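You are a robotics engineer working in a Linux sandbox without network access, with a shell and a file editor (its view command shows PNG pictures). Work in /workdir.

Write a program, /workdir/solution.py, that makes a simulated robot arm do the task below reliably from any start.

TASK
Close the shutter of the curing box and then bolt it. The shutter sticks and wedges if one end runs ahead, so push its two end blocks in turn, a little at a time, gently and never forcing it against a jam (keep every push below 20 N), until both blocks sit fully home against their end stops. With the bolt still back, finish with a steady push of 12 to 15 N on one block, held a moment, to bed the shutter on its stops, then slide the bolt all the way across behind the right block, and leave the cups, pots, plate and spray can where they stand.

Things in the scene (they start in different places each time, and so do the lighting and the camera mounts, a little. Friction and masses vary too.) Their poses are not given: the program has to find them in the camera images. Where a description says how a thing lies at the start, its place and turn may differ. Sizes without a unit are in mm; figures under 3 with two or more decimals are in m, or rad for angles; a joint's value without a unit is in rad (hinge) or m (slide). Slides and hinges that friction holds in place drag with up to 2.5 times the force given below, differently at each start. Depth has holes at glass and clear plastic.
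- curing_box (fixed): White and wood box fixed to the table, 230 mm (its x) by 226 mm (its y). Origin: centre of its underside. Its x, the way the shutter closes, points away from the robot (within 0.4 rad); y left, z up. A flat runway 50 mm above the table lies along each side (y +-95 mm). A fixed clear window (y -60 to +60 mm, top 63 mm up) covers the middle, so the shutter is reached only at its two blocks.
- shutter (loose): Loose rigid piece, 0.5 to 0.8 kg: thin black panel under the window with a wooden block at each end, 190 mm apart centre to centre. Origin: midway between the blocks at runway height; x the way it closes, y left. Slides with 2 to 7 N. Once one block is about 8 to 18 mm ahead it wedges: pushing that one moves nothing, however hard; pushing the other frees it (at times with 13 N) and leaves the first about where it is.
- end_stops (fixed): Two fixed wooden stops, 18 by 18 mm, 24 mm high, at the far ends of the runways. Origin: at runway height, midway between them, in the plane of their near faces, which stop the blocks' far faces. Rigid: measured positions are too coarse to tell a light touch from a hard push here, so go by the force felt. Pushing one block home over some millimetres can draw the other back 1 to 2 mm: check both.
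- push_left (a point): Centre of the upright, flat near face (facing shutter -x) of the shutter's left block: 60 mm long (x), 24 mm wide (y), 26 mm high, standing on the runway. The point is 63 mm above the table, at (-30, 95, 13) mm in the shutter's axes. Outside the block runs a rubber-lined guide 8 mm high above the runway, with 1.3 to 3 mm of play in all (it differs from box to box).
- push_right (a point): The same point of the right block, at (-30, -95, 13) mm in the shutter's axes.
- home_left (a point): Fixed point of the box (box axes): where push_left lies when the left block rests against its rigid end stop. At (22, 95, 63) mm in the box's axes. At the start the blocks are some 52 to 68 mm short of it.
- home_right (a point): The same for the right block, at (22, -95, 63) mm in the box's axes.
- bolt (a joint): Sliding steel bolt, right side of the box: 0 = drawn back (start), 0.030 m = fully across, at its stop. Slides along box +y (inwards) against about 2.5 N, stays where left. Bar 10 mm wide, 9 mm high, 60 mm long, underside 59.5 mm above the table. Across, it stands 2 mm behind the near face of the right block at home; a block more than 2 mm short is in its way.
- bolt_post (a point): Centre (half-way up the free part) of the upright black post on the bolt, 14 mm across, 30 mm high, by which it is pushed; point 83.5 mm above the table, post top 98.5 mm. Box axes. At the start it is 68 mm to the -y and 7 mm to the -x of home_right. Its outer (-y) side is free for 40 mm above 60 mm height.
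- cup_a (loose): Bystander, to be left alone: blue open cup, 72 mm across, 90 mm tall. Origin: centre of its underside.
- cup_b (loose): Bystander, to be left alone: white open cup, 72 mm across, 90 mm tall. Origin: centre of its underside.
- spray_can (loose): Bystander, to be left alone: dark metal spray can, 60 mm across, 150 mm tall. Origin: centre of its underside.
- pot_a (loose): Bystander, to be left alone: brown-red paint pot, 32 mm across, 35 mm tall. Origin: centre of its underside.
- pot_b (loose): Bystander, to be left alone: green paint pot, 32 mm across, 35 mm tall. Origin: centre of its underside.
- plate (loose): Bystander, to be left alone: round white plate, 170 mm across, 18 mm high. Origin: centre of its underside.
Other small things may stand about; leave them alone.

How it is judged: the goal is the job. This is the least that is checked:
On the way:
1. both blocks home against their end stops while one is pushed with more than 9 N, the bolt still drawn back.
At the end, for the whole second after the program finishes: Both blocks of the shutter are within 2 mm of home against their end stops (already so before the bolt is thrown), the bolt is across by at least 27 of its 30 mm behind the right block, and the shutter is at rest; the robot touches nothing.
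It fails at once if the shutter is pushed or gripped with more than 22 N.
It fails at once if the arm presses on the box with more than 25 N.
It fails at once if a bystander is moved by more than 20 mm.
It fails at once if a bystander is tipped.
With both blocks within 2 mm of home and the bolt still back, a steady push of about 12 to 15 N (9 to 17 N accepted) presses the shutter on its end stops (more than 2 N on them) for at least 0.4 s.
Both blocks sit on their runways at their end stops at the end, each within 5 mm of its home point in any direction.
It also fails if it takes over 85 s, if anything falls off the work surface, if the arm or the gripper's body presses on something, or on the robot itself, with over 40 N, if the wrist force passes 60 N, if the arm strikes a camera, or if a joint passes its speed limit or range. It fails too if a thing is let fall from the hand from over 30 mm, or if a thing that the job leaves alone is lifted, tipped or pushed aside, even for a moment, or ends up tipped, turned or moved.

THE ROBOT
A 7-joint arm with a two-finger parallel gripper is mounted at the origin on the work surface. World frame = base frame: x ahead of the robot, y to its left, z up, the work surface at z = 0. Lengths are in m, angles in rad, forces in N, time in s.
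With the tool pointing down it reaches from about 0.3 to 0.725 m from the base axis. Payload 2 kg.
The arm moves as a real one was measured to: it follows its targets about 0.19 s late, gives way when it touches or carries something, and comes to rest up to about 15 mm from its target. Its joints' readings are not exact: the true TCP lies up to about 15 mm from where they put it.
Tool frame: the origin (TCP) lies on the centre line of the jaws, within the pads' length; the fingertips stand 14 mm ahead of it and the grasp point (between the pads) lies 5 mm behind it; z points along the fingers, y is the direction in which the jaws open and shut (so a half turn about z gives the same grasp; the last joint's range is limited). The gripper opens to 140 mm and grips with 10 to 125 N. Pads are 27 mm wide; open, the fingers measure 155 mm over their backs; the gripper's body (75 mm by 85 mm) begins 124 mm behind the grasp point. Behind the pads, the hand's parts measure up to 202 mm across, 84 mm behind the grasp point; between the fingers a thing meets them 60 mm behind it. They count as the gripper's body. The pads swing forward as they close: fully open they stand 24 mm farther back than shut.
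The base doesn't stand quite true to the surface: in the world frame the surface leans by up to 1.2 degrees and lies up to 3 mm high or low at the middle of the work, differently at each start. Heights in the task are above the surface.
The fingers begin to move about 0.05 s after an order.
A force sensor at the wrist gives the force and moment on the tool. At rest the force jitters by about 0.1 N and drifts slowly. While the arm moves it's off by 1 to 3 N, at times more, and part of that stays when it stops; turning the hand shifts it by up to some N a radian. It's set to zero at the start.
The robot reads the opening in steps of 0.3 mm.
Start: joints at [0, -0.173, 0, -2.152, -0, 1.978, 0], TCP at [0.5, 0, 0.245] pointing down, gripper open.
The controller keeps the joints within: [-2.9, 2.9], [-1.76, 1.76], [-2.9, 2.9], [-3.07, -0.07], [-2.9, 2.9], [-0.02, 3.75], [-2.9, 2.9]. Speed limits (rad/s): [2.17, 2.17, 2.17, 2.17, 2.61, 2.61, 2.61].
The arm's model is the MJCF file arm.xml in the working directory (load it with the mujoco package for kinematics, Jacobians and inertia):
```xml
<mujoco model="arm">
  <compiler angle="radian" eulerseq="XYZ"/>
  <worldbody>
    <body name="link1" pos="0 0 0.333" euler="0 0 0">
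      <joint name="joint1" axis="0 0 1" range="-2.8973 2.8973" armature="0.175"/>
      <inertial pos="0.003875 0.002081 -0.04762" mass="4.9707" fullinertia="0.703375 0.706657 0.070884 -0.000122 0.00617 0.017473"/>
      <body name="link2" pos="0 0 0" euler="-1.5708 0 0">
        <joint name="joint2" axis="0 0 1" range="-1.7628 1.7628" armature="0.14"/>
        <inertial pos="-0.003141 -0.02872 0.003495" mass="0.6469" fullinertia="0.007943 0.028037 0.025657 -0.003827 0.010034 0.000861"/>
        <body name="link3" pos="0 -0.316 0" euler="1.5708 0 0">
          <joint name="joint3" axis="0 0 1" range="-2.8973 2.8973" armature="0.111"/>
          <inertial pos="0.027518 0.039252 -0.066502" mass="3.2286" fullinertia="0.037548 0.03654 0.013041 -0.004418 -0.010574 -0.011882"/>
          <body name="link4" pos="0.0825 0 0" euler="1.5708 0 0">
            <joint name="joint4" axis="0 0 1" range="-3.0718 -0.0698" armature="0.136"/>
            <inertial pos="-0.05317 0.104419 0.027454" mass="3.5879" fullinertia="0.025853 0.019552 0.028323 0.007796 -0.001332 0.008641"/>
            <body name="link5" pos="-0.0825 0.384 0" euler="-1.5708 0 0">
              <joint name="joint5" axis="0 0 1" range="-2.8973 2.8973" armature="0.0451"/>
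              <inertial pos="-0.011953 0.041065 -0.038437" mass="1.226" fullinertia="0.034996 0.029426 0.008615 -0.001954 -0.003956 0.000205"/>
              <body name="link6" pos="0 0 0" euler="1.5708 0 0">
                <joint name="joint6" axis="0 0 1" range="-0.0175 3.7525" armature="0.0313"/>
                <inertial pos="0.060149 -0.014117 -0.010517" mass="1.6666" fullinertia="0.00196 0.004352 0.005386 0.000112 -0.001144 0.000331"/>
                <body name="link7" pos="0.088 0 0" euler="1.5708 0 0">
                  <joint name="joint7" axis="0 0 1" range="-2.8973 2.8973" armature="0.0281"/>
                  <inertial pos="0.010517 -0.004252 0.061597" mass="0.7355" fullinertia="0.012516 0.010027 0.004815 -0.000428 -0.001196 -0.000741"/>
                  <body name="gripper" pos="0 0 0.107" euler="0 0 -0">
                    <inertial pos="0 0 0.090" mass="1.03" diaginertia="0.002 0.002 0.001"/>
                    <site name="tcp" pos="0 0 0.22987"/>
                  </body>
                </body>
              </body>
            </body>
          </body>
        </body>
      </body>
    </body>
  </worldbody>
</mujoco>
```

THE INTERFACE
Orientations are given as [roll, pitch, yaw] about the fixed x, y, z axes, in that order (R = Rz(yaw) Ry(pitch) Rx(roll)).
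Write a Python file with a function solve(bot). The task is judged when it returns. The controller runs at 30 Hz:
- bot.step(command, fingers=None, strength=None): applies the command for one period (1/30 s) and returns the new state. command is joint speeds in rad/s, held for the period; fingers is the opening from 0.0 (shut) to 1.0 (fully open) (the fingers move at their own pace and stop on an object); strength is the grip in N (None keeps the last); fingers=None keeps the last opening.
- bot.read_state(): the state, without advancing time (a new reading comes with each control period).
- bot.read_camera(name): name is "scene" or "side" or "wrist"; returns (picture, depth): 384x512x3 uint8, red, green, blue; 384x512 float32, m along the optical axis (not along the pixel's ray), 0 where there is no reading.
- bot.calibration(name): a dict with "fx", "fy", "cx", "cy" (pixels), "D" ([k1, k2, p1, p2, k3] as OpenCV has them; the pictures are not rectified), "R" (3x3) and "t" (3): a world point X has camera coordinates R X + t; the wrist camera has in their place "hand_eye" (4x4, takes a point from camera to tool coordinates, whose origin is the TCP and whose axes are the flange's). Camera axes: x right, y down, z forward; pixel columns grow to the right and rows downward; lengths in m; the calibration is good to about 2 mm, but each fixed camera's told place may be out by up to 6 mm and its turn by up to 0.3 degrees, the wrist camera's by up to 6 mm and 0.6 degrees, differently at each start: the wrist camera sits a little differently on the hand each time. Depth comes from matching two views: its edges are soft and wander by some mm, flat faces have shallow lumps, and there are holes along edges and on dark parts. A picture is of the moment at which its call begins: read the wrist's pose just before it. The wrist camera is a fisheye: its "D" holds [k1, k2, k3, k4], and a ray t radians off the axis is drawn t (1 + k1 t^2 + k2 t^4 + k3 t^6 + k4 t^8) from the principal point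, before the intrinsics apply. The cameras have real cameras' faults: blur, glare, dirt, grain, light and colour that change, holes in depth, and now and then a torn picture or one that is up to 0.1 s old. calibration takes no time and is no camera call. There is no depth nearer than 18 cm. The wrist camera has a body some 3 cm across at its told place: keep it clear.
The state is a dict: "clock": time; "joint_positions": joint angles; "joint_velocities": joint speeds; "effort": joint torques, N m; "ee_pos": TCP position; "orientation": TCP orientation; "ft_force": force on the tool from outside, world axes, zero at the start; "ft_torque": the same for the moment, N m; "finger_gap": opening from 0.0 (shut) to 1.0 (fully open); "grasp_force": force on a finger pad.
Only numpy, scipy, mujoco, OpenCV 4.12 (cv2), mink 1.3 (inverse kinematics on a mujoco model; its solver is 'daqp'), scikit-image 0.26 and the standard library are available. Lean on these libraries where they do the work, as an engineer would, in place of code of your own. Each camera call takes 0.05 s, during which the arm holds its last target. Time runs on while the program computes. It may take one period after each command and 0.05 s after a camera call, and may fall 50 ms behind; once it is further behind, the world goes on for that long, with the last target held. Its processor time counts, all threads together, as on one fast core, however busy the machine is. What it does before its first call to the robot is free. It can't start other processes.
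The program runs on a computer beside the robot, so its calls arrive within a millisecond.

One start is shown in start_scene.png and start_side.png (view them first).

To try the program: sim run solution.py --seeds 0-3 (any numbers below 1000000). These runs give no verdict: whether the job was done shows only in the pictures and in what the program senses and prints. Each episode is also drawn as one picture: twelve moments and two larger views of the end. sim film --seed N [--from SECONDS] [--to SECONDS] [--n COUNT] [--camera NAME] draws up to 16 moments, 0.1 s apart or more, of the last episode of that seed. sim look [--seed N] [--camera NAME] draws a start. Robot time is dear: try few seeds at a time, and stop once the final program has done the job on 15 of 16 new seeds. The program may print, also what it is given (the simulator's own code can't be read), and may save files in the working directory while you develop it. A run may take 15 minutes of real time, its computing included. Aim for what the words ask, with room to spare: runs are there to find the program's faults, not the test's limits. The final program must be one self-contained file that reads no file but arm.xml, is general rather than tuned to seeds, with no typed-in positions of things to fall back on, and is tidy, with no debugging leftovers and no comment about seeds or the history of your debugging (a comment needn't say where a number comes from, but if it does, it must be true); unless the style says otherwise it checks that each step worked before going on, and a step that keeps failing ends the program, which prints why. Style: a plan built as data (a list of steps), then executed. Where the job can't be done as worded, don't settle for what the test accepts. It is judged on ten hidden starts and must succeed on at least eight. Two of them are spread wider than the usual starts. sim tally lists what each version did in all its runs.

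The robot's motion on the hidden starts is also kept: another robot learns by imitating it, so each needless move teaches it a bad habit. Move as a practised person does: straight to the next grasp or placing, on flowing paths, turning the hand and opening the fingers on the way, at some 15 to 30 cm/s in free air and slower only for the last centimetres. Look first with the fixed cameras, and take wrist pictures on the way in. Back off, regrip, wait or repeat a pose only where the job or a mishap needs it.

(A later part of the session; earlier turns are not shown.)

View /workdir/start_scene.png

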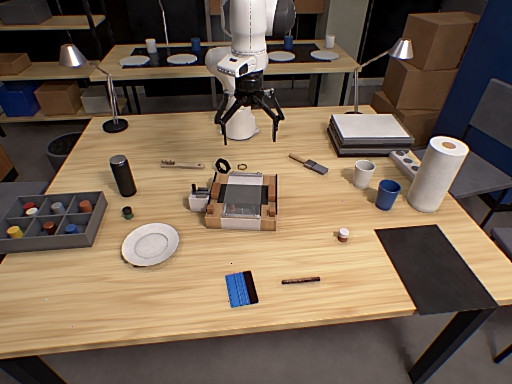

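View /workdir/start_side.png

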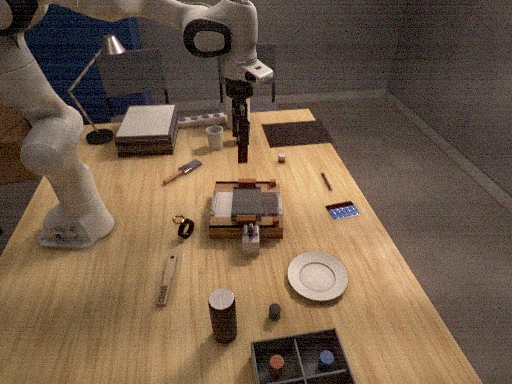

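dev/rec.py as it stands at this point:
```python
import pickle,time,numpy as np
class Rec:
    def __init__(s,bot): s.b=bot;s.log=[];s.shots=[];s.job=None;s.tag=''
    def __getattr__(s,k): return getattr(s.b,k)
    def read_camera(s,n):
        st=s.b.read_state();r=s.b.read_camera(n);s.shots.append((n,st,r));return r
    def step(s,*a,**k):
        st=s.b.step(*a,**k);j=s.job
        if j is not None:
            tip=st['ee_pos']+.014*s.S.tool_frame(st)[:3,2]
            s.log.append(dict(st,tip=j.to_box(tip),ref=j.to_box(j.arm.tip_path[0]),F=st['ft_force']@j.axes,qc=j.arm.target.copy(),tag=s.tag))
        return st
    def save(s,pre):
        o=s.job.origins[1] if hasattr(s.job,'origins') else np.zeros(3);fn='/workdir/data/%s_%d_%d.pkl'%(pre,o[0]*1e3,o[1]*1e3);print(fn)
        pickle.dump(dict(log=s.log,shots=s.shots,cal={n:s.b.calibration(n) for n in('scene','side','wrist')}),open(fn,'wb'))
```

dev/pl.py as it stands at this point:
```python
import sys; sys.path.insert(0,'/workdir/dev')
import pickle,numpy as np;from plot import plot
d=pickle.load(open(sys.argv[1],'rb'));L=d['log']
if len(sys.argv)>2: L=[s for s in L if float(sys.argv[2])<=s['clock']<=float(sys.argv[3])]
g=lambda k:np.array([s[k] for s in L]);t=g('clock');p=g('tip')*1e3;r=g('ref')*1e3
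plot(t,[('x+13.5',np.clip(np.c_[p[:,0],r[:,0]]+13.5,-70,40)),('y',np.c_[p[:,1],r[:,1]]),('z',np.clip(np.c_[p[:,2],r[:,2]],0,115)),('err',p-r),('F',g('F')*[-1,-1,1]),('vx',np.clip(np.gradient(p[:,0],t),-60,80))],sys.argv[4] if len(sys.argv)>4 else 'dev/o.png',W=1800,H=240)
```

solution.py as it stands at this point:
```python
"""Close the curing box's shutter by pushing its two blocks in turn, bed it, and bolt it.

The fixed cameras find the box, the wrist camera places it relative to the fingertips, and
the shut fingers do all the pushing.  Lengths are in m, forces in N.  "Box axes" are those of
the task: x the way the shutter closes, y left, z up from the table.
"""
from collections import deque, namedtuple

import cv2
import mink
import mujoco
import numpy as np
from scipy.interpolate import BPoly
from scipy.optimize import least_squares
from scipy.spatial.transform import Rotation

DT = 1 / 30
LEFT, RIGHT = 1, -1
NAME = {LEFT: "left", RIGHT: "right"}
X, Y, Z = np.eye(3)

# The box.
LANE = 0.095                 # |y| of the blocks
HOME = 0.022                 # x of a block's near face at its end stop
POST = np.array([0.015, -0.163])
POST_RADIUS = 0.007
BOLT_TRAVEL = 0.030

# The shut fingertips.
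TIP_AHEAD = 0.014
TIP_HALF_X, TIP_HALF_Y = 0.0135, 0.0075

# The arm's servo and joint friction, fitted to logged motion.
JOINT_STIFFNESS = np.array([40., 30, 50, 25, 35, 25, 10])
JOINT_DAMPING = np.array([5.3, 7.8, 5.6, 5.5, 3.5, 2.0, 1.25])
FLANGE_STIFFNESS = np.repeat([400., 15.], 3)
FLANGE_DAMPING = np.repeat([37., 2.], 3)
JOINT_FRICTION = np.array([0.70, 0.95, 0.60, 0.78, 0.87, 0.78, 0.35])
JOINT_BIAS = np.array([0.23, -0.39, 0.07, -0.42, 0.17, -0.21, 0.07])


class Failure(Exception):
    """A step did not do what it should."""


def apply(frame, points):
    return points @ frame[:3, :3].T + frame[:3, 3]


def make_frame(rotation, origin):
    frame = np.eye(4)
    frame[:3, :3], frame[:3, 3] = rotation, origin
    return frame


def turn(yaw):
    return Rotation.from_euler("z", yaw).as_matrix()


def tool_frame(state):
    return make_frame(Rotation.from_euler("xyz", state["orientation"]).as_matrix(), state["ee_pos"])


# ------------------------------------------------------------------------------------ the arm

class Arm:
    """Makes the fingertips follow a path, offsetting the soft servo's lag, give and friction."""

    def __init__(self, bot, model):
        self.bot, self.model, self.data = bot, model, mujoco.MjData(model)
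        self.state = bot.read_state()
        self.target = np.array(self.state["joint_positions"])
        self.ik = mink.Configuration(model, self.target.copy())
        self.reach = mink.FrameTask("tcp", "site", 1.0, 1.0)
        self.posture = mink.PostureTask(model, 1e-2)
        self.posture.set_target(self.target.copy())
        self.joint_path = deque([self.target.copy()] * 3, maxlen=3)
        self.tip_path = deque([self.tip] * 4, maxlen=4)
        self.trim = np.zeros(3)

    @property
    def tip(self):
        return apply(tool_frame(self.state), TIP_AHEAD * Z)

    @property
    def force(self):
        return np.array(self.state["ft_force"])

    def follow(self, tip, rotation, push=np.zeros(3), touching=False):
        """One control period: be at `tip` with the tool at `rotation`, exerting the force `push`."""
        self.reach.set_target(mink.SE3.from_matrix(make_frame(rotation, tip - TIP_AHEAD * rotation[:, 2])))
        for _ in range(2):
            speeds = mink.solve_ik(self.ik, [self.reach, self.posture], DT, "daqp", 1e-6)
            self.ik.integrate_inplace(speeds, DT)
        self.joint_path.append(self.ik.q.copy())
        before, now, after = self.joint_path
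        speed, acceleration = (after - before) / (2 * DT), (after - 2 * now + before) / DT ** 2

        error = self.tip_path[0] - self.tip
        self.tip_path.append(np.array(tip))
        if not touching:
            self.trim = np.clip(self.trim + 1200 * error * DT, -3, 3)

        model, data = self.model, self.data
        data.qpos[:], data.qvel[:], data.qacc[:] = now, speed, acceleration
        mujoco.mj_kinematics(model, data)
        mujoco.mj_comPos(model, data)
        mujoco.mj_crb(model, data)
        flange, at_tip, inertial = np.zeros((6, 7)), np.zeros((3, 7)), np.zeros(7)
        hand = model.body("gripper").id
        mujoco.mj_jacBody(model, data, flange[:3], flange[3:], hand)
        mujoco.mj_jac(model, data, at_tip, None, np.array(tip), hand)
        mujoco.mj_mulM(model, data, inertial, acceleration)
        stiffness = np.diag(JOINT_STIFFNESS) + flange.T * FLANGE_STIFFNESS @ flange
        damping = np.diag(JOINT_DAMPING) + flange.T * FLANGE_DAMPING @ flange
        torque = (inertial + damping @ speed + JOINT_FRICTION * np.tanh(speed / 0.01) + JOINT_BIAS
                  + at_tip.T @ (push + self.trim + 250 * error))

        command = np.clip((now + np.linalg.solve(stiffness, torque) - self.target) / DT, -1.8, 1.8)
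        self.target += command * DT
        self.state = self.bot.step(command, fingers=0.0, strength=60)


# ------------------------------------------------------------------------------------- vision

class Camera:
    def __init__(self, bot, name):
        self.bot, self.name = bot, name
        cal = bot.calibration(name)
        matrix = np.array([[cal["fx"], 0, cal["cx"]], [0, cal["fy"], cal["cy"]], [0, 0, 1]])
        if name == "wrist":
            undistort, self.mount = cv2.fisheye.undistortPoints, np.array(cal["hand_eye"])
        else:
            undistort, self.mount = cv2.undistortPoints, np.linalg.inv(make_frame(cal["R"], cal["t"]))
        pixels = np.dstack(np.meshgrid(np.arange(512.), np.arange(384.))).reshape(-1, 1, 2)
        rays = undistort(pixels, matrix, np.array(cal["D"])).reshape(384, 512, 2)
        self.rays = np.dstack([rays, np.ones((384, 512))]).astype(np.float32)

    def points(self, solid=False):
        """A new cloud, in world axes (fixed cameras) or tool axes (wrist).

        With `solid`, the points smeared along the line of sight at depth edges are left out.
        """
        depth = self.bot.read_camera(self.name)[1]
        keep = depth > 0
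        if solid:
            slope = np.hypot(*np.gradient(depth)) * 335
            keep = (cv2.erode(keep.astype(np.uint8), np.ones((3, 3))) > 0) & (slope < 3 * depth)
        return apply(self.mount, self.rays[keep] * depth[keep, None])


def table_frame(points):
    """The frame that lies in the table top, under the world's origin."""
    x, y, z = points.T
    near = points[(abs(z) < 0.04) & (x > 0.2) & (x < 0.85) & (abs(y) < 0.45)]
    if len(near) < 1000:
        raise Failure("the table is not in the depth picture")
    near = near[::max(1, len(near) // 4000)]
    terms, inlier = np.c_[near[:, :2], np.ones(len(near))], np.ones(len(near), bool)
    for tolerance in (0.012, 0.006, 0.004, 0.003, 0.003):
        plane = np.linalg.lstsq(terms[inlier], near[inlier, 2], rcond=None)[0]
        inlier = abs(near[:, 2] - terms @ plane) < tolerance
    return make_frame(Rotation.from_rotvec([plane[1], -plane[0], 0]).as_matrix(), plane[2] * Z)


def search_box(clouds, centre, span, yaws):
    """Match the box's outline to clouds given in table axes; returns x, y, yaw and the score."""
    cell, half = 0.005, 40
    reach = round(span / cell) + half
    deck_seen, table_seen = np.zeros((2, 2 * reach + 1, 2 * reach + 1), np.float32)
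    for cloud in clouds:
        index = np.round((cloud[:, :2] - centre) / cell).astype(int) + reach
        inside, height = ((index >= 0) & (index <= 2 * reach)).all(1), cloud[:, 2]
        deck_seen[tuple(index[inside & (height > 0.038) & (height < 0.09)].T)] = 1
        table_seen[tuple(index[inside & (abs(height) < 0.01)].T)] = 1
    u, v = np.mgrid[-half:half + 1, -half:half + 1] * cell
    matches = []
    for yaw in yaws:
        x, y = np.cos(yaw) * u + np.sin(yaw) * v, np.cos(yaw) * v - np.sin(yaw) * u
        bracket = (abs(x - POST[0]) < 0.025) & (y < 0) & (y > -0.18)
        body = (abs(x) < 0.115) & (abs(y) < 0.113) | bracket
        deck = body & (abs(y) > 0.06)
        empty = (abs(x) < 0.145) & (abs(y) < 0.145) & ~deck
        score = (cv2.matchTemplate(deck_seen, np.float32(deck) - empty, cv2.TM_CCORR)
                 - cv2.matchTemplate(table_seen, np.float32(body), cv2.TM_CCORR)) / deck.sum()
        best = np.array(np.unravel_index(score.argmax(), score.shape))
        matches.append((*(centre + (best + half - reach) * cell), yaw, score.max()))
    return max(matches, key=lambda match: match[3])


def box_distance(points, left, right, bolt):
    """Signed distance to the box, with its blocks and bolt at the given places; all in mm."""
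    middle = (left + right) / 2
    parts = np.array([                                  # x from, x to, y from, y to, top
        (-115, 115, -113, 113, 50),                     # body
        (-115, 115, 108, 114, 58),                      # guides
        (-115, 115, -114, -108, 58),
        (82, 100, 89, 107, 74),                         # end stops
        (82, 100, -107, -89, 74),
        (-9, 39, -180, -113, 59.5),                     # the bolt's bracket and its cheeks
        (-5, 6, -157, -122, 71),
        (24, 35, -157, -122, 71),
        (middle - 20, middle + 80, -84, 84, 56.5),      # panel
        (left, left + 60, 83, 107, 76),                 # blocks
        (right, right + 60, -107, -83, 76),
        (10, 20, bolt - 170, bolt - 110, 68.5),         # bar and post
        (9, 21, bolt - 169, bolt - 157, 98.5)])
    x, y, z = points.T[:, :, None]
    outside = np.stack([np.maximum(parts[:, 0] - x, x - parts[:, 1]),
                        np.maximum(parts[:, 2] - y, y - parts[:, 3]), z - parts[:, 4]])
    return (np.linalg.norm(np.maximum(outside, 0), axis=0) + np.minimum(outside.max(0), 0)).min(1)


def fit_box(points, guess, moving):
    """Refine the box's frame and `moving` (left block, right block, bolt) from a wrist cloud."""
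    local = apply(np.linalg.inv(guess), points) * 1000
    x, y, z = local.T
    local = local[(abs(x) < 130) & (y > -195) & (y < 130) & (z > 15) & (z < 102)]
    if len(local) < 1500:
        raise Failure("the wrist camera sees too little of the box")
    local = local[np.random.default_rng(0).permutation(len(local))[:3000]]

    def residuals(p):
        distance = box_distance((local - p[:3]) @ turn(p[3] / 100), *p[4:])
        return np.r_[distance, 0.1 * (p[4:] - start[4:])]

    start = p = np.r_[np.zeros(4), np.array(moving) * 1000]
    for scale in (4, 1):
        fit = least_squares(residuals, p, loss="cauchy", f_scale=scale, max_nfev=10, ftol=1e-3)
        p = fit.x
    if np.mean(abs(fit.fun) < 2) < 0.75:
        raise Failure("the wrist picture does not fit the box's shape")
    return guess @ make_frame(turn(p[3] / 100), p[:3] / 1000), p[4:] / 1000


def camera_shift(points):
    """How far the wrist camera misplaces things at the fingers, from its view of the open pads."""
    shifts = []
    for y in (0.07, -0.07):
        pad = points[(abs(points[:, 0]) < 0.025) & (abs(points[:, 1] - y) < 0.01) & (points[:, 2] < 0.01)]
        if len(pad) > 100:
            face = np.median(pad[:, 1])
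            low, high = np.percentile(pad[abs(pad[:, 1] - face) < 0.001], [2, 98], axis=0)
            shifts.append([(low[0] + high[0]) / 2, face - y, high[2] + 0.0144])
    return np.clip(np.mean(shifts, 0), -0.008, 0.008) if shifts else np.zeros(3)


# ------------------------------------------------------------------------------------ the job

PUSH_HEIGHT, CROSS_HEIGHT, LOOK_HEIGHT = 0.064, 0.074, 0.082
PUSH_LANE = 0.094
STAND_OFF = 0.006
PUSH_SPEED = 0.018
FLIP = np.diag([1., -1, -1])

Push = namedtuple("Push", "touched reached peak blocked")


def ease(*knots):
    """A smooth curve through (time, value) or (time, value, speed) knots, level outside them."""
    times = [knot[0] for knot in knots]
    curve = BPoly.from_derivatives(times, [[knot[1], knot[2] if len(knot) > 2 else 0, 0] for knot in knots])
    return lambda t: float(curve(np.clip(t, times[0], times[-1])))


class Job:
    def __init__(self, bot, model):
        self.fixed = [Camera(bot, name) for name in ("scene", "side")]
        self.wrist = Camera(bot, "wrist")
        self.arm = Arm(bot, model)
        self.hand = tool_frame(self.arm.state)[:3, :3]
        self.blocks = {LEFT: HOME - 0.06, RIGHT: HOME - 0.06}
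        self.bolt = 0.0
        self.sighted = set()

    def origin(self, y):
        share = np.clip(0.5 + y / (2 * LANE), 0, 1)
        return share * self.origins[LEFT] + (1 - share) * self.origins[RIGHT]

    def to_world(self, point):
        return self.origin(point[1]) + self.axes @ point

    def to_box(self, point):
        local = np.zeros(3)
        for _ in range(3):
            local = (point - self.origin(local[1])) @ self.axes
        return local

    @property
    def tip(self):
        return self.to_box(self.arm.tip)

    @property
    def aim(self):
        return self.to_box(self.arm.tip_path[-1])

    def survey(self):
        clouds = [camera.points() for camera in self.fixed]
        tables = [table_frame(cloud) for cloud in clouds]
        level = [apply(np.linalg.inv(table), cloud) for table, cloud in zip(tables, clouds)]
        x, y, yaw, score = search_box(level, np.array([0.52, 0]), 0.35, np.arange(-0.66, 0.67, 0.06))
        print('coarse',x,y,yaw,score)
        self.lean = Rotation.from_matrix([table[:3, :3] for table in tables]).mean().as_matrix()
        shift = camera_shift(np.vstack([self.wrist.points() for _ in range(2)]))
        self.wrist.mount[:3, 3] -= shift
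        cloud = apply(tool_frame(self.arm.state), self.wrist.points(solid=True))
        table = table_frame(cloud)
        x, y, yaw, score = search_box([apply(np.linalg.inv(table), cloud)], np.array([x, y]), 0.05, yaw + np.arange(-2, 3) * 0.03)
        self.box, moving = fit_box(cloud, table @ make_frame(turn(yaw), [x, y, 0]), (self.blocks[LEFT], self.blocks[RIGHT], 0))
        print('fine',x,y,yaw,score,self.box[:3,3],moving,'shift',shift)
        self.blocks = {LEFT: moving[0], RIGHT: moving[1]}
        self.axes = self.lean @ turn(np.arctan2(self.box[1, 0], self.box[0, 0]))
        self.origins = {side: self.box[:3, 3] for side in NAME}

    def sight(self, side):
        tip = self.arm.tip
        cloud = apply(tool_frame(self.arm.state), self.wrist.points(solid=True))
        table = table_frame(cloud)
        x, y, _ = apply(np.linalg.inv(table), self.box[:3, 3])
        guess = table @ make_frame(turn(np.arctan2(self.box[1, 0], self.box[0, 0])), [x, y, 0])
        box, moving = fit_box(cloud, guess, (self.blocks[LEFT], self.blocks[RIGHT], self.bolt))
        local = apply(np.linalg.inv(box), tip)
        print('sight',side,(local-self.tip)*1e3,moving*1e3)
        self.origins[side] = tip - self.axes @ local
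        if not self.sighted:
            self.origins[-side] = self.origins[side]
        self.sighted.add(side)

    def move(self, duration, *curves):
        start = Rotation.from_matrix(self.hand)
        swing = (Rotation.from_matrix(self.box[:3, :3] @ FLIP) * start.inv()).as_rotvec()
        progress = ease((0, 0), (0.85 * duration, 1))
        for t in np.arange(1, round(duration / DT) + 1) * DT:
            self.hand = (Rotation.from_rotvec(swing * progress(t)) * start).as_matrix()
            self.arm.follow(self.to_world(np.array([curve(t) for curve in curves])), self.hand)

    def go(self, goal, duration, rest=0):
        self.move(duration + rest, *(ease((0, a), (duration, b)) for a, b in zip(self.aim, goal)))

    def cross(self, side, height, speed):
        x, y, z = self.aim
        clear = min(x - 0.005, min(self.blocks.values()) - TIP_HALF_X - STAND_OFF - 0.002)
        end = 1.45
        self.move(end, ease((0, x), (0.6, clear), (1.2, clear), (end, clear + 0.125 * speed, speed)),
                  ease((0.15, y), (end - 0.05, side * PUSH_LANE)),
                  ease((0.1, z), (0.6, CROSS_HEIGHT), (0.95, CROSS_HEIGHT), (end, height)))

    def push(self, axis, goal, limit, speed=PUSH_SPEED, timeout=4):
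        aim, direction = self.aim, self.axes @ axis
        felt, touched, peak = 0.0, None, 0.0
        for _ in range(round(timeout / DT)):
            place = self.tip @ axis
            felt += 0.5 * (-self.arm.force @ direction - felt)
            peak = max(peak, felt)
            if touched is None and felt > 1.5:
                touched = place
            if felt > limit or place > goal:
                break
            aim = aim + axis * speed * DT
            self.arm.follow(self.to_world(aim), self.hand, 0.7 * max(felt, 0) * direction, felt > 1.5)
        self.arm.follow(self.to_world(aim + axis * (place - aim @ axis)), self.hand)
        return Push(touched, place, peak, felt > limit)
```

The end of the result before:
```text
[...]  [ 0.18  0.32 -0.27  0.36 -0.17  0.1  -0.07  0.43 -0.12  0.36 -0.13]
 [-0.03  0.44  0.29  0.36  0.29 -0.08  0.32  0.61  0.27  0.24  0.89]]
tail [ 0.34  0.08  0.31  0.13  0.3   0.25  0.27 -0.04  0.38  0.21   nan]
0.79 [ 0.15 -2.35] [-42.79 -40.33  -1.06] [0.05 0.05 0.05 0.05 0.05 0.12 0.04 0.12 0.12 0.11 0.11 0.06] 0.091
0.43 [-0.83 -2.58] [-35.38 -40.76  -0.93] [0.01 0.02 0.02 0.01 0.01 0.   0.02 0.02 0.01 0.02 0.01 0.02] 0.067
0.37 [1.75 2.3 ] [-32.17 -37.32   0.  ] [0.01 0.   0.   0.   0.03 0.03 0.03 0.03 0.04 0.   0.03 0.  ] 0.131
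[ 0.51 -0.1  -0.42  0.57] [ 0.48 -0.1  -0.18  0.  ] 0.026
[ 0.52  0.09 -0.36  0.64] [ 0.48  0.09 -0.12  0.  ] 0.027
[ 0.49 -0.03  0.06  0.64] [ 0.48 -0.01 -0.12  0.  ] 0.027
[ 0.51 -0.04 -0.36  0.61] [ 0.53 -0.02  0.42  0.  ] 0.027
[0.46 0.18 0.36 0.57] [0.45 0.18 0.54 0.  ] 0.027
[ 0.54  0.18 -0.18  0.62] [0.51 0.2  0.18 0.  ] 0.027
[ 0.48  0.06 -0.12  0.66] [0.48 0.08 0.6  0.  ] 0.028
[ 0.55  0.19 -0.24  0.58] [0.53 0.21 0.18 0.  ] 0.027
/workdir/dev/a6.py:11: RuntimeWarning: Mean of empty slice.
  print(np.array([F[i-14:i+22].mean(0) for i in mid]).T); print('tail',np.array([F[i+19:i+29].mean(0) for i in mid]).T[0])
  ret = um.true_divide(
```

```bash
cd /workdir; cat > solution.py <<'E'
"""Close the curing box's shutter by pushing its two blocks in turn, bed it, and bolt it.

The fixed cameras find the box, the wrist camera places it relative to the fingertips, and the
shut fingers do all the pushing.  make_plan() lists the steps and solve() carries them out.
Lengths are in m and forces in N.  Box axes: x the way the shutter closes, y left, z up from
the table.
"""
import math
from collections import Counter, deque, namedtuple

import cv2
import mink
import mujoco
import numpy as np
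from scipy.interpolate import BPoly
from scipy.optimize import least_squares
from scipy.spatial.transform import Rotation

DT = 1 / 30
LEFT, RIGHT = 1, -1
NAME = {LEFT: "left", RIGHT: "right"}
X, Y, Z = np.eye(3)

# The box, in box axes.
LANE = 0.095                          # |y| of the blocks
HOME = 0.022                          # x of a block's near face at its end stop
SHUTTER_TRAVEL = 0.060
POST_X, POST_Y = 0.015, -0.163        # the bolt's post, drawn back
POST_RADIUS = 0.007
BOLT_TRAVEL = 0.030

# The hand.
TIP_AHEAD = 0.014                     # from the TCP to the shut fingertips
TIP_HALF_X, TIP_HALF_Y = 0.0135, 0.0075
OPEN_PAD_Y = 0.070
OPEN_PAD_END = -0.0144                # tool z at which the open pads end in the depth picture
POINT_DOWN = np.diag([1., -1, -1])

# The arm's servo and joint friction, fitted to logged motion.
JOINT_STIFFNESS = np.array([40., 30, 50, 25, 35, 25, 10])
JOINT_DAMPING = np.array([5.3, 7.8, 5.6, 5.5, 3.5, 2.0, 1.25])
FLANGE_STIFFNESS = np.repeat([400., 15.], 3)
FLANGE_DAMPING = np.repeat([37., 2.], 3)
JOINT_FRICTION = np.array([0.70, 0.95, 0.60, 0.78, 0.87, 0.78, 0.35])
JOINT_BIAS = np.array([0.23, -0.39, 0.07, -0.42, 0.17, -0.21, 0.07])
LAG_PERIODS = 4

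# Where the fingertips travel, and how fast.
PUSH_LANE = 0.094
PUSH_HEIGHT, CROSS_HEIGHT, LOOK_HEIGHT = 0.064, 0.074, 0.082
BOLT_HEIGHT, OVER_POST_HEIGHT, CLEAR_HEIGHT = 0.080, 0.111, 0.160
STAND_OFF, LOOK_STAND_OFF = 0.005, 0.013
TRAVEL_SPEED, PUSH_SPEED, SEAT_SPEED = 0.30, 0.025, 0.012

# How to push.
MAX_LEAD = 0.009                      # how far one block may run ahead of the other
PLACE_TOLERANCE = 0.004               # of a place found by touch or sight
BIND_FORCE = 6.5                      # a leading block that takes this is wedging or home
FREE_FORCE = 15.0                     # the most spent on freeing a trailing block
BED_FORCE, BED_TIME = 13.5, 0.8
BOLT_FORCE = 11.0
BUMP_FORCE = 9.0                      # in free air, this is a collision

MAX_FAILURES, MAX_REPLANS = 3, 10


class Failure(Exception):
    """A step did not work: lift clear, look again and make a new plan."""


class Replan(Exception):
    """The shutter did not go as planned, but the plan can be remade on the spot."""


def apply(frame, points):
    return points @ frame[:3, :3].T + frame[:3, 3]


def make_frame(rotation, origin):
    frame = np.eye(4)
    frame[:3, :3], frame[:3, 3] = rotation, origin
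    return frame


def turn(yaw):
    return Rotation.from_euler("z", yaw).as_matrix()


def heading(frame):
    return math.atan2(frame[1, 0], frame[0, 0])


def tool_frame(state):
    return make_frame(Rotation.from_euler("xyz", state["orientation"]).as_matrix(), state["ee_pos"])


def ease(*knots):
    """A smooth curve through (time, value) or (time, value, speed) knots, level outside them."""
    times = [knot[0] for knot in knots]
    curve = BPoly.from_derivatives(times, [[knot[1], knot[2] if len(knot) > 2 else 0, 0] for knot in knots])
    return lambda t: float(curve(np.clip(t, times[0], times[-1])))


# ------------------------------------------------------------------------------------ the arm

class Arm:
    """Makes the fingertips follow a path, offsetting the soft servo's lag, give and friction."""

    def __init__(self, bot, model):
        self.bot, self.model, self.data = bot, model, mujoco.MjData(model)
        self.state = bot.read_state()
        self.target = np.array(self.state["joint_positions"])
        self.ik = mink.Configuration(model, self.target.copy())
        self.tool_task = mink.FrameTask("tcp", "site", 1.0, 1.0)
        self.posture_task = mink.PostureTask(model, 1e-2)
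        self.posture_task.set_target(self.target.copy())
        self.joint_path = deque([self.target.copy()] * 3, maxlen=3)
        self.tip_path = deque([self.tip] * LAG_PERIODS, maxlen=LAG_PERIODS)
        self.trim = np.zeros(3)
        self.force_zero = np.zeros(3)
        self.force = np.zeros(3)

    @property
    def tip(self):
        return apply(tool_frame(self.state), TIP_AHEAD * Z)

    def follow(self, tip, rotation, push=None):
        """One control period: be at `tip` with the tool at `rotation`, exerting the force `push`."""
        self.tool_task.set_target(mink.SE3.from_matrix(make_frame(rotation, tip - TIP_AHEAD * rotation[:, 2])))
        for _ in range(2):
            speeds = mink.solve_ik(self.ik, [self.tool_task, self.posture_task], DT, "daqp", 1e-6)
            self.ik.integrate_inplace(speeds, DT)
        self.joint_path.append(self.ik.q.copy())

        error = self.tip_path[0] - self.tip
        self.tip_path.append(tip)
        if push is None:
            push = np.zeros(3)
            self.trim = np.clip(self.trim + 1000 * np.clip(error, -0.002, 0.002) * DT, -3, 3)

        command = (self.servo_target(tip, push + self.trim + 250 * error) - self.target) / DT
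        command /= max(1, abs(command).max() / 1.8)
        self.target += command * DT
        self.state = self.bot.step(command, fingers=0.0, strength=35)
        self.force += 0.5 * (self.state["ft_force"] - self.force_zero - self.force)

    def servo_target(self, tip, force):
        """The joint target at which the servo drives the arm along its path and exerts `force`."""
        before, now, after = self.joint_path
        speed, acceleration = (after - before) / (2 * DT), (after - 2 * now + before) / DT ** 2
        model, data, hand = self.model, self.data, self.model.body("gripper").id
        data.qpos[:] = now
        mujoco.mj_forward(model, data)
        flange, at_tip, inertial = np.zeros((6, 7)), np.zeros((3, 7)), np.zeros(7)
        mujoco.mj_jacBody(model, data, flange[:3], flange[3:], hand)
        mujoco.mj_jac(model, data, at_tip, None, tip, hand)
        mujoco.mj_mulM(model, data, inertial, acceleration)
        stiffness = np.diag(JOINT_STIFFNESS) + flange.T * FLANGE_STIFFNESS @ flange
        damping = np.diag(JOINT_DAMPING) + flange.T * FLANGE_DAMPING @ flange
        friction = JOINT_FRICTION * np.tanh(speed / 0.01) + JOINT_BIAS
        return now + np.linalg.solve(stiffness, inertial + damping @ speed + friction + at_tip.T @ force)


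# ------------------------------------------------------------------------------------- vision

class Camera:
    def __init__(self, bot, name):
        self.bot, self.name = bot, name
        cal = bot.calibration(name)
        self.focal = cal["fx"]
        matrix = np.array([[cal["fx"], 0, cal["cx"]], [0, cal["fy"], cal["cy"]], [0, 0, 1]])
        if name == "wrist":
            undistort, self.mount = cv2.fisheye.undistortPoints, np.array(cal["hand_eye"])
        else:
            undistort, self.mount = cv2.undistortPoints, np.linalg.inv(make_frame(cal["R"], cal["t"]))
        pixels = np.dstack(np.meshgrid(np.arange(512.), np.arange(384.))).reshape(-1, 1, 2)
        rays = undistort(pixels, matrix, np.array(cal["D"])).reshape(384, 512, 2)
        self.rays = np.dstack([rays, np.ones((384, 512))])

    def points(self, solid=False):
        """A new cloud, in world axes (fixed cameras) or tool axes (wrist).

        With `solid`, the points smeared along the line of sight at depth edges are left out.
        """
        depth = self.bot.read_camera(self.name)[1]
        keep = depth > 0
        if solid:
            slope = np.hypot(*np.gradient(depth)) * self.focal
            keep = (cv2.erode(keep.astype(np.uint8), np.ones((3, 3))) > 0) & (slope < 3 * depth)
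        return apply(self.mount, self.rays[keep] * depth[keep, None])


def table_frame(points):
    """The frame that lies in the table top, under the world's origin."""
    x, y, z = points.T
    near = points[(abs(z) < 0.04) & (x > 0.15) & (x < 0.85) & (abs(y) < 0.5)]
    if len(near) < 1000:
        raise Failure("the table is not in the depth picture")
    near = near[::max(1, len(near) // 4000)]
    terms, inlier = np.c_[near[:, :2], np.ones(len(near))], np.ones(len(near), bool)
    for tolerance in (0.012, 0.006, 0.004, 0.003, 0.003):
        plane = np.linalg.lstsq(terms[inlier], near[inlier, 2], rcond=None)[0]
        inlier = abs(near[:, 2] - terms @ plane) < tolerance
    return make_frame(Rotation.from_rotvec([plane[1], -plane[0], 0]).as_matrix(), plane[2] * Z)


def search_box(clouds, centre, span, yaws):
    """Match the box's outline to clouds given in table axes; returns its frame in those axes."""
    cell, half = 0.005, 40
    reach = round(span / cell) + half
    deck_seen, table_seen = np.zeros((2, 2 * reach + 1, 2 * reach + 1), np.float32)
    for cloud in clouds:
        index = np.round((cloud[:, :2] - centre) / cell).astype(int) + reach
        inside, height = ((index >= 0) & (index <= 2 * reach)).all(1), cloud[:, 2]
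        deck_seen[tuple(index[inside & (height > 0.038) & (height < 0.09)].T)] = 1
        table_seen[tuple(index[inside & (abs(height) < 0.01)].T)] = 1
    u, v = np.mgrid[-half:half + 1, -half:half + 1] * cell
    matches = []
    for yaw in yaws:
        x, y = np.cos(yaw) * u + np.sin(yaw) * v, np.cos(yaw) * v - np.sin(yaw) * u
        bracket = (abs(x - POST_X) < 0.025) & (y < 0) & (y > -0.18)
        body = (abs(x) < 0.115) & (abs(y) < 0.113) | bracket
        deck = body & (abs(y) > 0.06)               # the window gives no depth
        empty = (abs(x) < 0.145) & (abs(y) < 0.145) & ~deck
        score = (cv2.matchTemplate(deck_seen, np.float32(deck) - empty, cv2.TM_CCORR)
                 - cv2.matchTemplate(table_seen, np.float32(body), cv2.TM_CCORR)) / deck.sum()
        best = np.array(np.unravel_index(score.argmax(), score.shape))
        matches.append((score.max(), yaw, *(centre + (best + half - reach) * cell)))
    score, yaw, x, y = max(matches)
    if score < 0.2:
        raise Failure("nothing in the picture has the box's outline")
    return make_frame(turn(yaw), [x, y, 0])


def box_distance(points, left, right, bolt):
    """Signed distance to the box, with its blocks and bolt at the given places; all in mm."""
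    middle = (left + right) / 2
    parts = np.array([                                  # x from, x to, y from, y to, top
        (-115, 115, -113, 113, 50),                     # body
        (-115, 115, 108, 114, 58),                      # guides
        (-115, 115, -114, -108, 58),
        (82, 100, 89, 107, 74),                         # end stops
        (82, 100, -107, -89, 74),
        (-9, 39, -180, -113, 59.5),                     # the bolt's bracket and its cheeks
        (-5, 6, -157, -122, 71),
        (24, 35, -157, -122, 71),
        (middle - 20, middle + 80, -84, 84, 56.5),      # panel
        (left, left + 60, 83, 107, 76),                 # blocks
        (right, right + 60, -107, -83, 76),
        (10, 20, bolt - 170, bolt - 110, 68.5),         # bar and post
        (9, 21, bolt - 169, bolt - 157, 98.5)])
    x, y, z = points.T[:, :, None]
    outside = np.stack([np.maximum(parts[:, 0] - x, x - parts[:, 1]),
                        np.maximum(parts[:, 2] - y, y - parts[:, 3]), z - parts[:, 4]])
    return (np.linalg.norm(np.maximum(outside, 0), axis=0) + np.minimum(outside.max(0), 0)).min(1)


def fit_box(points, guess, moving):
    """Refine the box's frame and `moving` (left block, right block, bolt) from a wrist cloud."""
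    local = apply(np.linalg.inv(guess), points) * 1000
    x, y, z = local.T
    local = local[(abs(x) < 130) & (y > -195) & (y < 130) & (z > 15) & (z < 102)]
    if len(local) < 1500:
        raise Failure("the wrist camera sees too little of the box")
    local = local[np.random.default_rng(0).permutation(len(local))[:3000]]
    start = np.r_[np.zeros(4), np.array(moving) * 1000]

    def residuals(p):
        distance = box_distance((local - p[:3]) @ turn(p[3] / 100), *p[4:])
        return np.r_[distance, 0.1 * (p[4:] - start[4:])]

    p = start
    for scale in (4, 1):
        fit = least_squares(residuals, p, loss="cauchy", f_scale=scale, max_nfev=10, ftol=1e-3)
        p = fit.x
    if np.mean(abs(fit.fun) < 2) < 0.75:
        raise Failure("the wrist picture does not fit the box's shape")
    return guess @ make_frame(turn(p[3] / 100), p[:3] / 1000), p[4:] / 1000


def camera_shift(points):
    """How far the wrist camera misplaces things at the fingers, from its view of the open pads."""
    shifts = []
    for y in (OPEN_PAD_Y, -OPEN_PAD_Y):
        pad = points[(abs(points[:, 0]) < 0.025) & (abs(points[:, 1] - y) < 0.01) & (points[:, 2] < 0.01)]
        if len(pad) > 100:
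            face = np.percentile(pad[:, 1], 50, method="nearest")
            low, high = np.percentile(pad[abs(pad[:, 1] - face) < 0.001], [2, 98], axis=0)
            shifts.append([(low[0] + high[0]) / 2, face - y, high[2] - OPEN_PAD_END])
    if not shifts:
        print("The wrist camera cannot see the pads; using its calibration as told.")
        return np.zeros(3)
    return np.clip(np.mean(shifts, 0), -0.008, 0.008)


# ------------------------------------------------------------------------------------ the job

Push = namedtuple("Push", "reached blocked drag")


class Job:
    """What is known about the box, the basic motions, and the steps that plans are made of."""

    def __init__(self, bot, model):
        self.fixed = [Camera(bot, name) for name in ("scene", "side")]
        self.wrist = Camera(bot, "wrist")
        self.arm = Arm(bot, model)
        self.hand = tool_frame(self.arm.state)[:3, :3]
        self.lean = None          # the table's rotation, as the fixed cameras see it
        self.box = None           # the box's frame, as last seen
        self.axes = None          # the box's axes, for moving the arm
        self.origins = {}         # the joints' readings err differently in each lane: an origin for each
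        self.sighted = set()      # the lanes whose origin has been measured from close by
        self.blocks = dict.fromkeys(NAME, HOME - SHUTTER_TRAVEL)
        self.bolt = 0.0
        self.lead = MAX_LEAD
        self.lane = None          # the lane the fingertips are down in
        self.next_side = None     # the block that has to be pushed next, if it matters
        self.bedded = False

    # Frames.

    def origin(self, y):
        share = np.clip(0.5 + y / (2 * LANE), 0, 1)
        return share * self.origins[LEFT] + (1 - share) * self.origins[RIGHT]

    def to_world(self, point):
        return self.origin(point[1]) + self.axes @ point

    def to_box(self, point):
        local = np.zeros(3)
        for _ in range(3):
            local = (point - self.origin(local[1])) @ self.axes
        return local

    @property
    def tip(self):
        """Where the fingertips are, in box axes."""
        return self.to_box(self.arm.tip)

    @property
    def aim(self):
        """Where they were last sent, in box axes."""
        return self.to_box(self.arm.tip_path[-1])

    def adopt(self, box):
        self.box, self.axes = box, self.lean @ turn(heading(box))
        self.origins, self.sighted = dict.fromkeys(NAME, box[:3, 3]), set()

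    def wrist_view(self, span, yaw_offsets):
        """The box's frame and the places of its left block, right block and bolt, from a new picture."""
        cloud = apply(tool_frame(self.arm.state), self.wrist.points(solid=True))
        table = table_frame(cloud)
        to_table = np.linalg.inv(table)
        rough = search_box([apply(to_table, cloud)], apply(to_table, self.box[:3, 3])[:2], span,
                           heading(self.box) + np.array(yaw_offsets))
        return fit_box(cloud, table @ rough, (self.blocks[LEFT], self.blocks[RIGHT], self.bolt))

    # Motions.

    def move(self, duration, *curves, guarded=True):
        """Follow x(t), y(t), z(t) through free air, squaring the hand to the box on the way."""
        start = Rotation.from_matrix(self.hand)
        swing = (Rotation.from_matrix(self.box[:3, :3] @ POINT_DOWN) * start.inv()).as_rotvec()
        progress, forces = ease((0, 0), (0.9 * duration, 1)), []
        for t in np.arange(1, round(duration / DT) + 1) * DT:
            self.hand = (Rotation.from_rotvec(swing * progress(t)) * start).as_matrix()
            self.arm.follow(self.to_world(np.array([curve(t) for curve in curves])), self.hand)
            if t > 0.3:
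                forces.append(self.arm.force.copy())
                if guarded and np.linalg.norm(np.mean(forces[-2:], 0)) > BUMP_FORCE:
                    raise Failure("the hand met something on its way")
        if guarded:
            if np.linalg.norm(self.to_box(self.arm.tip_path[0]) - self.tip) > 0.008:
                raise Failure("the hand did not get where it was sent")
            self.arm.force_zero += np.sum(forces, 0) / (len(forces) + 30)

    def felt(self, axis):
        """The force with which the fingertips push along a box axis."""
        return -self.arm.force @ self.axes @ axis

    def push(self, axis, face, goal, end_stop, limit, speed=PUSH_SPEED):
        """Push a face along a box axis from `face` to `goal`, or until it takes limit(place) newtons.

        All places are those of the face, which the fingers slow down for as it nears `end_stop`.
        """
        width = np.array([TIP_HALF_X, TIP_HALF_Y, 0]) @ axis
        aim, drags = self.aim, []
        while True:
            place, sent, felt = self.tip @ axis + width, aim @ axis + width, self.felt(axis)
            blocked = felt > limit(place)
            if place > face + 0.002:
                drags.append(felt)
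            if blocked or place > goal - 0.001:
                return Push(place, blocked, np.mean(drags) if drags else None)
            if sent - place > 0.03:
                raise Failure("the arm does not follow the push")
            wanted = min(np.interp(goal - sent, [0, 0.004], [0.008, PUSH_SPEED]),
                         np.interp(end_stop - sent, [0.003, 0.007], [SEAT_SPEED, PUSH_SPEED]),
                         np.interp(sent - place, [0.005, 0.008], [PUSH_SPEED, 0.008]))
            speed += np.clip(wanted - speed, -0.005, 0.005)
            aim = aim + axis * speed * DT
            self.arm.follow(self.to_world(aim), self.hand, 0.7 * max(felt, 0) * self.axes @ axis)

    def hold(self, force, duration):
        """Lean on the block with a steady force; returns whether it stayed steady for `duration`."""
        aim, drive, steady = self.arm.tip_path[-1], 0.7 * self.felt(X) + 2, 0
        for _ in range(round((duration + 3) / DT)):
            shortfall = force - self.felt(X)
            steady = steady + DT if abs(shortfall) < 1.2 else 0
            if steady >= duration:
                return True
            drive = np.clip(drive + 3 * shortfall * DT, 0, force + 2)
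            self.arm.follow(aim, self.hand, drive * self.axes @ X)
        return False

    def release(self, axis):
        """Let the force of a push die away."""
        aim, drive, progress = self.aim, 0.7 * self.felt(axis), ease((0, 0), (7, 1))
        slack = axis * ((self.tip - aim) @ axis)
        for tick in range(1, 8):
            self.arm.follow(self.to_world(aim + slack * progress(tick)), self.hand,
                            drive * 0.5 ** tick * self.axes @ axis)

    def push_block(self, side, goal, force):
        """Push a block to `goal` or until it resists with `force`; only a trailing one gets more."""
        trailing = min(self.blocks[-side] - 0.002, HOME - PLACE_TOLERANCE)
        result = self.push(X, self.blocks[side], goal, HOME, lambda x: FREE_FORCE if x < trailing else force)
        self.blocks[side], self.next_side = result.reached, -side
        if result.blocked and result.reached < trailing:
            self.release(X)
            raise Failure(f"the {NAME[side]} block does not come free with {FREE_FORCE:.0f} N")
        return result

    def check_wedge(self, side):
        """A block that stopped short has begun to wedge: plan smaller leads from here on."""
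        self.lead = np.clip(self.blocks[side] - self.blocks[-side] - 0.002, 0.005, self.lead)
        raise Replan(f"the {NAME[side]} block began to wedge")

    # Steps.

    def survey(self):
        """Find the box with the fixed cameras."""
        clouds = [camera.points() for camera in self.fixed]
        tables = [table_frame(cloud) for cloud in clouds]
        level = [apply(np.linalg.inv(table), cloud) for table, cloud in zip(tables, clouds)]
        rough = search_box(level, self.arm.tip[:2], 0.4, np.arange(-0.72, 0.73, 0.06))
        self.lean = Rotation.from_matrix([table[:3, :3] for table in tables]).mean().as_matrix()
        self.adopt(make_frame(self.lean, np.mean([table[:3, 3] for table in tables], 0)) @ rough)

    def calibrate(self):
        """Tie the wrist camera to the fingers while they are still open."""
        self.wrist.mount[:3, 3] -= camera_shift(np.vstack([self.wrist.points() for _ in range(2)]))

    def look(self):
        """Measure the box, blocks and bolt from above."""
        box, (self.blocks[LEFT], self.blocks[RIGHT], self.bolt) = self.wrist_view(0.05, np.arange(-2, 3) * 0.03)
        self.adopt(box)

    def regroup(self):
        """After a failure: lift clear, to where the wrist camera sees the whole box."""
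        self.lane = self.next_side = None
        x, y, z = self.aim
        self.move(2.0, ease((0, x), (0.4, x - 0.003), (0.6, x - 0.003), (1.8, 0.04)), ease((0.6, y), (1.8, 0)),
                  ease((0.1, z), (1.4, 0.2)), guarded=False)

    def descend(self, side):
        """Come down to just above the lane, behind a block."""
        x, y, z = self.aim
        goal = np.array([self.blocks[side] - TIP_HALF_X - LOOK_STAND_OFF, side * PUSH_LANE, LOOK_HEIGHT])
        time = max(1.0, 1.875 * np.linalg.norm(goal - self.aim) / TRAVEL_SPEED)
        self.move(time + 0.1, ease((0, x), (0.9 * time, goal[0])), ease((0, y), (0.9 * time, goal[1])),
                  ease((0.1 * time, z), (time, goal[2])))
        self.lane = side

    def cross(self, side, to_look):
        """Swing over the window to the other block, and either run on into the push or stop to look."""
        x, y, z = self.aim
        behind = self.blocks[side] - TIP_HALF_X - (LOOK_STAND_OFF if to_look else STAND_OFF)
        back, across = min(x - 0.005, behind - 0.003), ease((0.1, y), (1.3, side * PUSH_LANE))
        if to_look:
            self.move(1.4, ease((0, x), (0.6, back), (1.3, behind)), across, ease((0.05, z), (0.7, LOOK_HEIGHT)))
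        else:
            self.move(4 / 3, ease((0, x), (0.6, back), (1.0, back), (4 / 3, behind, PUSH_SPEED)), across,
                      ease((0.05, z), (0.55, CROSS_HEIGHT), (0.85, CROSS_HEIGHT), (4 / 3, PUSH_HEIGHT)))
        self.lane = side

    def sight(self, side):
        """Place this lane relative to the fingertips, and check the other block, which is in view."""
        tip = self.arm.tip
        box, (left, right, _) = self.wrist_view(0.02, [0])
        self.origins[side] = tip - self.axes @ apply(np.linalg.inv(box), tip)
        if -side not in self.sighted:
            self.origins[-side] = self.origins[side]
        self.sighted.add(side)
        other = right if side == LEFT else left
        if abs(other - self.blocks[-side]) > 0.008:
            raise Failure(f"the {NAME[-side]} block is not where it should be")

    def lower(self, side):
        """Drop behind the block and run on into the push."""
        x, y, z = self.aim
        behind = self.blocks[side] - TIP_HALF_X - STAND_OFF - 0.001
        self.move(0.6, ease((0, x), (0.6, behind, PUSH_SPEED)), ease((0, y), (0.5, side * PUSH_LANE)),
                  ease((0, z), (0.6, PUSH_HEIGHT)))

    def stroke(self, side, goal):
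        """Push a block a little ahead of the other."""
        result = self.push_block(side, goal, BIND_FORCE)
        if result.blocked:
            self.release(X)
            if result.reached < goal - 0.002:
                self.check_wedge(side)
        elif result.drag is not None and result.drag < 0.3:
            self.sighted.discard(-side)
            raise Replan(f"the {NAME[side]} block was hardly felt, so it will be checked by sight")

    def meet_stop(self, side, force):
        """Push a block until it resists with `force`, and check that this is at its end stop."""
        result = self.push_block(side, HOME + PLACE_TOLERANCE + 0.004, force)
        if not result.blocked:
            raise Failure(f"no end stop was felt on the {NAME[side]}")
        if result.reached < HOME - PLACE_TOLERANCE:
            self.release(X)
            self.check_wedge(side)

    def seat(self, side):
        """Push a block onto its end stop."""
        self.meet_stop(side, BIND_FORCE)
        self.release(X)

    def bed(self, side):
        """Push the block that was seated first home again, and hold the bedding force on it."""
        seated_at = self.blocks[side]
        self.meet_stop(side, BED_FORCE - 3)
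        settled = self.blocks[side] - seated_at < 0.002
        self.bedded = settled and self.hold(BED_FORCE, BED_TIME)
        self.release(X)
        if not settled:
            raise Replan(f"the {NAME[side]} block moved on, so the other needs another check")
        if not self.bedded:
            raise Failure("the bedding force would not stay steady")

    def reach_bolt(self):
        """Arc over the bolt's post, drop outside it and run on into the push."""
        x, y, z = self.aim
        outside = POST_Y + self.bolt - POST_RADIUS - TIP_HALF_Y - 0.009
        self.lane = None
        self.move(1.7, ease((0, x), (0.35, x - 0.004), (1.3, POST_X)),
                  ease((0.2, y), (1.25, outside), (1.4, outside), (1.7, outside + 0.003, PUSH_SPEED)),
                  ease((0.05, z), (0.65, OVER_POST_HEIGHT), (0.95, OVER_POST_HEIGHT), (1.6, BOLT_HEIGHT)))

    def throw_bolt(self):
        """Slide the bolt until it meets its stop."""
        back = POST_Y - POST_RADIUS
        across = back + BOLT_TRAVEL
        result = self.push(Y, back + self.bolt, across + 0.008, across, lambda y: BOLT_FORCE)
        self.release(Y)
        self.bolt = min(result.reached - back, BOLT_TRAVEL)
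        if not result.blocked:
            raise Failure("the bolt's stop was not felt")
        if self.bolt < BOLT_TRAVEL - PLACE_TOLERANCE:
            self.bedded = self.bolt > 0.008         # any earlier, it is the right block that is in the way
            raise Failure(f"the bolt stopped after {1000 * self.bolt:.0f} mm")

    def withdraw(self):
        """Leave the post and lift clear."""
        x, y, z = self.aim
        self.move(1.0, ease((0.2, x), (0.9, x + 0.02)), ease((0, y), (0.4, y - 0.006)),
                  ease((0.1, z), (0.9, CLEAR_HEIGHT)))

    def inspect(self):
        """Confirm by sight that the blocks are home and the bolt is across."""
        self.look()
        if min(self.blocks.values()) < HOME - 0.006 or self.bolt < BOLT_TRAVEL - 0.006:
            raise Failure("the shutter does not look closed and bolted")


# ----------------------------------------------------------------------------------- the plan

def plan_pushes(job):
    """The pushes that walk the shutter home in equal strokes and end on the bolt's side."""
    blocks, first = job.blocks, job.next_side
    if first is None and abs(blocks[LEFT] - blocks[RIGHT]) > PLACE_TOLERANCE:
        first = min(blocks, key=blocks.get)
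    start = (blocks[LEFT] + blocks[RIGHT]) / 2 if first is None else blocks[-first]
    count = max(1, math.ceil((HOME - start) / job.lead))
    sides = [RIGHT if (count - k) % 2 == 0 else LEFT for k in range(1, count + 1)]
    if first not in (None, sides[0]):
        sides.insert(0, first)
    goals = np.linspace(start, HOME, len(sides) + 1)[1:]
    pushes = [("stroke", side, goal) for side, goal in zip(sides, goals) if goal < HOME - PLACE_TOLERANCE]
    last = [("seat", RIGHT), ("seat", LEFT), ("bed", RIGHT)]
    if (pushes and pushes[-1][1] == RIGHT) or (not pushes and first == LEFT):
        last.insert(0, ("seat", LEFT))
    return pushes + last


def make_plan(job):
    """The steps that finish the job from its present state, as (name, *arguments)."""
    plan, lane, sighted = [], job.lane, set(job.sighted)
    closed = job.bedded and min(job.blocks.values()) > HOME - 0.006
    for push in [] if closed else plan_pushes(job):
        side = push[1]
        to_look = side not in sighted
        plan.append(("descend", side) if lane is None else ("cross", side, to_look))
        if to_look:
            plan += [("sight", side), ("lower", side)]
        plan.append(push)
        lane = side
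        sighted.add(side)
    return plan + [("reach_bolt",), ("throw_bolt",), ("withdraw",), ("inspect",)]


def execute(job, steps):
    for name, *arguments in steps:
        getattr(job, name)(*arguments)


def solve(bot):
    job = Job(bot, mujoco.MjModel.from_xml_path("arm.xml"))
    preparation, setbacks = [("calibrate",), ("survey",), ("look",)], Counter()
    while True:
        try:
            execute(job, preparation)
            execute(job, make_plan(job))
            print("The shutter is closed, bedded and bolted.")
            return
        except Replan as reason:
            print(f"Replanning: {reason}.")
            setbacks[Replan] += 1
            preparation = []
        except Failure as reason:
            print(f"Step failed: {reason}.")
            setbacks[Failure] += 1
            preparation = [("survey",), ("look",)] if job.box is None else [("regroup",), ("look",)]
        if setbacks[Failure] > MAX_FAILURES or setbacks[Replan] > MAX_REPLANS:
            print("Giving up: the steps above keep failing.")
            if job.box is not None:
                job.regroup()
            return
E
cat > dev/run.py <<'E'
import sys; sys.path[:0]=['/workdir/dev','/workdir']
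import solution as S, numpy as np; from rec import Rec
np.set_printoptions(suppress=True,precision=1,linewidth=200)
def solve(bot):
    r=Rec(bot);r.S=S;out=[];J=[]
    def execute(job,steps):
        for name,*a in steps:
            r.tag=name;n=len(r.log);b0=dict(job.blocks);o0=job.tip if job.box is not None else None
            try: getattr(job,name)(*a)
            finally:
                if job.box is not None: r.job=job
                L=r.log[n:];F=np.array([s['F'] for s in L]).reshape(-1,3);pk=np.linalg.norm(F,axis=1).max() if len(F) else 0
                if name in('stroke','seat','bed'): out.append('%s%s %.1f/%.1fN/d%.1f'%(name[:2],S.NAME[a[0]][0].upper(),job.blocks[a[0]]*1e3,pk,J[-1].drag or 0))
                elif name=='throw_bolt': out.append('bolt %.1f/%.1fN/d%.1f'%((J[-1].reached+.17)*1e3,pk,J[-1].drag))
                elif name in('look','inspect'): out.append('%s L%.1f R%.1f b%.1f'%(name,job.blocks[1]*1e3,job.blocks[-1]*1e3,job.bolt*1e3))
                elif name=='sight': out.append('sight%s'%((job.tip-o0)*1e3))
                elif name=='survey': out.append('box%s yaw %.2f'%(job.box[:2,3]*1e3,S.heading(job.box)))
                elif len(F)>10 and np.linalg.norm(F[8:],axis=1).max()>5.5: out.append('!%s %.1fN'%(name,np.linalg.norm(F[8:],axis=1).max()))
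                if name=='bed':
                    f=-F[:,0];k=(f>12)&(f<15);out.append('hold %.2fs %.1f-%.1f'%(k.sum()/30,f[k].min() if k.any() else 0,f.max()))
    p=S.Job.push
    def push(s,*a,**k): J.append(p(s,*a,**k));return J[-1]
    S.Job.push=push;S.execute=execute
    try: S.solve(r)
    finally: print(' | '.join(out));r.save('r')
E
sim run dev/run.py --seeds 0-2
```

```text
seed 0: ran (30.1 s, 0.17 s of it while the program computed)
  peaks (forces smoothed over 0.04 s; joint_speed as a share of its limit): {'wrist_N': 13.9, 'joint_speed': 0.3}
  printed:
    The shutter is closed, bedded and bolted.
    box[ 500.6 -100. ] yaw -0.36 | look L-31.8 R-30.7 b-1.4 | sight[ 6.4 -0.9  3.1] | stL -23.3/2.5N/d1.0 | sight[1.2 3.4 0.2] | stR -14.2/2.7N/d1.4 | stL -5.5/2.2N/d1.3 | stR 3.6/3.1N/d1.3 | stL 12.1/2.4N/d1.3 | seR 21.9/8.9N/d2.1 | seL 22.4/8.6N/d2.2 | beR 22.6/13.9N/d0.0 | hold 1.00s 12.0-13.8 | bolt 28.5/12.4N/d6.1 | inspect L18.8 R22.8 b30.9
    /workdir/data/r_519_-117.pkl
seed 1: ran (34.18 s, 0.18 s of it while the program computed)
  peaks (forces smoothed over 0.04 s; joint_speed as a share of its limit): {'wrist_N': 13.69, 'joint_speed': 0.36}
  printed:
    The shutter is closed, bedded and bolted.
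    box[455.5 180. ] yaw 0.36 | look L-40.0 R-39.7 b-3.5 | sight[ 0.5 -6.  -1.8] | stR -32.8/7.9N/d3.7 | sight[ 0.8 -2.7  0.1] | stL -23.0/5.6N/d1.1 | stR -15.2/8.5N/d2.6 | stL -5.4/5.2N/d1.4 | stR 2.4/8.1N/d2.8 | stL 12.3/4.6N/d1.3 | seR 19.4/8.7N/d2.5 | seL 23.8/8.8N/d2.2 | beR 20.2/13.5N/d0.0 | hold 0.97s 12.5-13.5 | bolt 28.1/12.9N/d4.7 | inspect L20.8 R21.4 b29.9
    /workdir/data/r_471_174.pkl
seed 2: ran (32.54 s, 0.11 s of it while the program computed)
  peaks (forces smoothed over 0.04 s; joint_speed as a share of its limit): {'wrist_N': 14.0, 'joint_speed': 0.42}
  printed:
    The shutter is closed, bedded and bolted.
    box[515.6  85. ] yaw -0.36 | look L-40.2 R-39.1 b-2.8 | sight[ 5.  -0.2  0.4] | stR -31.8/3.1N/d1.5 | sight[ 3.3 -1.5  0.3] | stL -22.8/2.4N/d1.6 | stR -14.2/3.1N/d1.9 | stL -5.4/2.2N/d1.9 | stR 3.6/3.0N/d1.8 | stL 12.3/2.9N/d1.7 | seR 21.6/8.7N/d2.5 | seL 23.7/8.1N/d2.6 | beR 22.7/14.2N/d0.0 | hold 0.97s 12.5-14.1 | bolt 28.0/13.2N/d4.3 | inspect L23.1 R22.0 b29.5
    /workdir/data/r_530_74.pkl
seed 0 drawn, picture: /workdir/pics/film_17_0.png
seed 1 drawn, picture: /workdir/pics/film_17_1.png
seed 2 drawn, picture: /workdir/pics/film_17_2.png
3 run
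```

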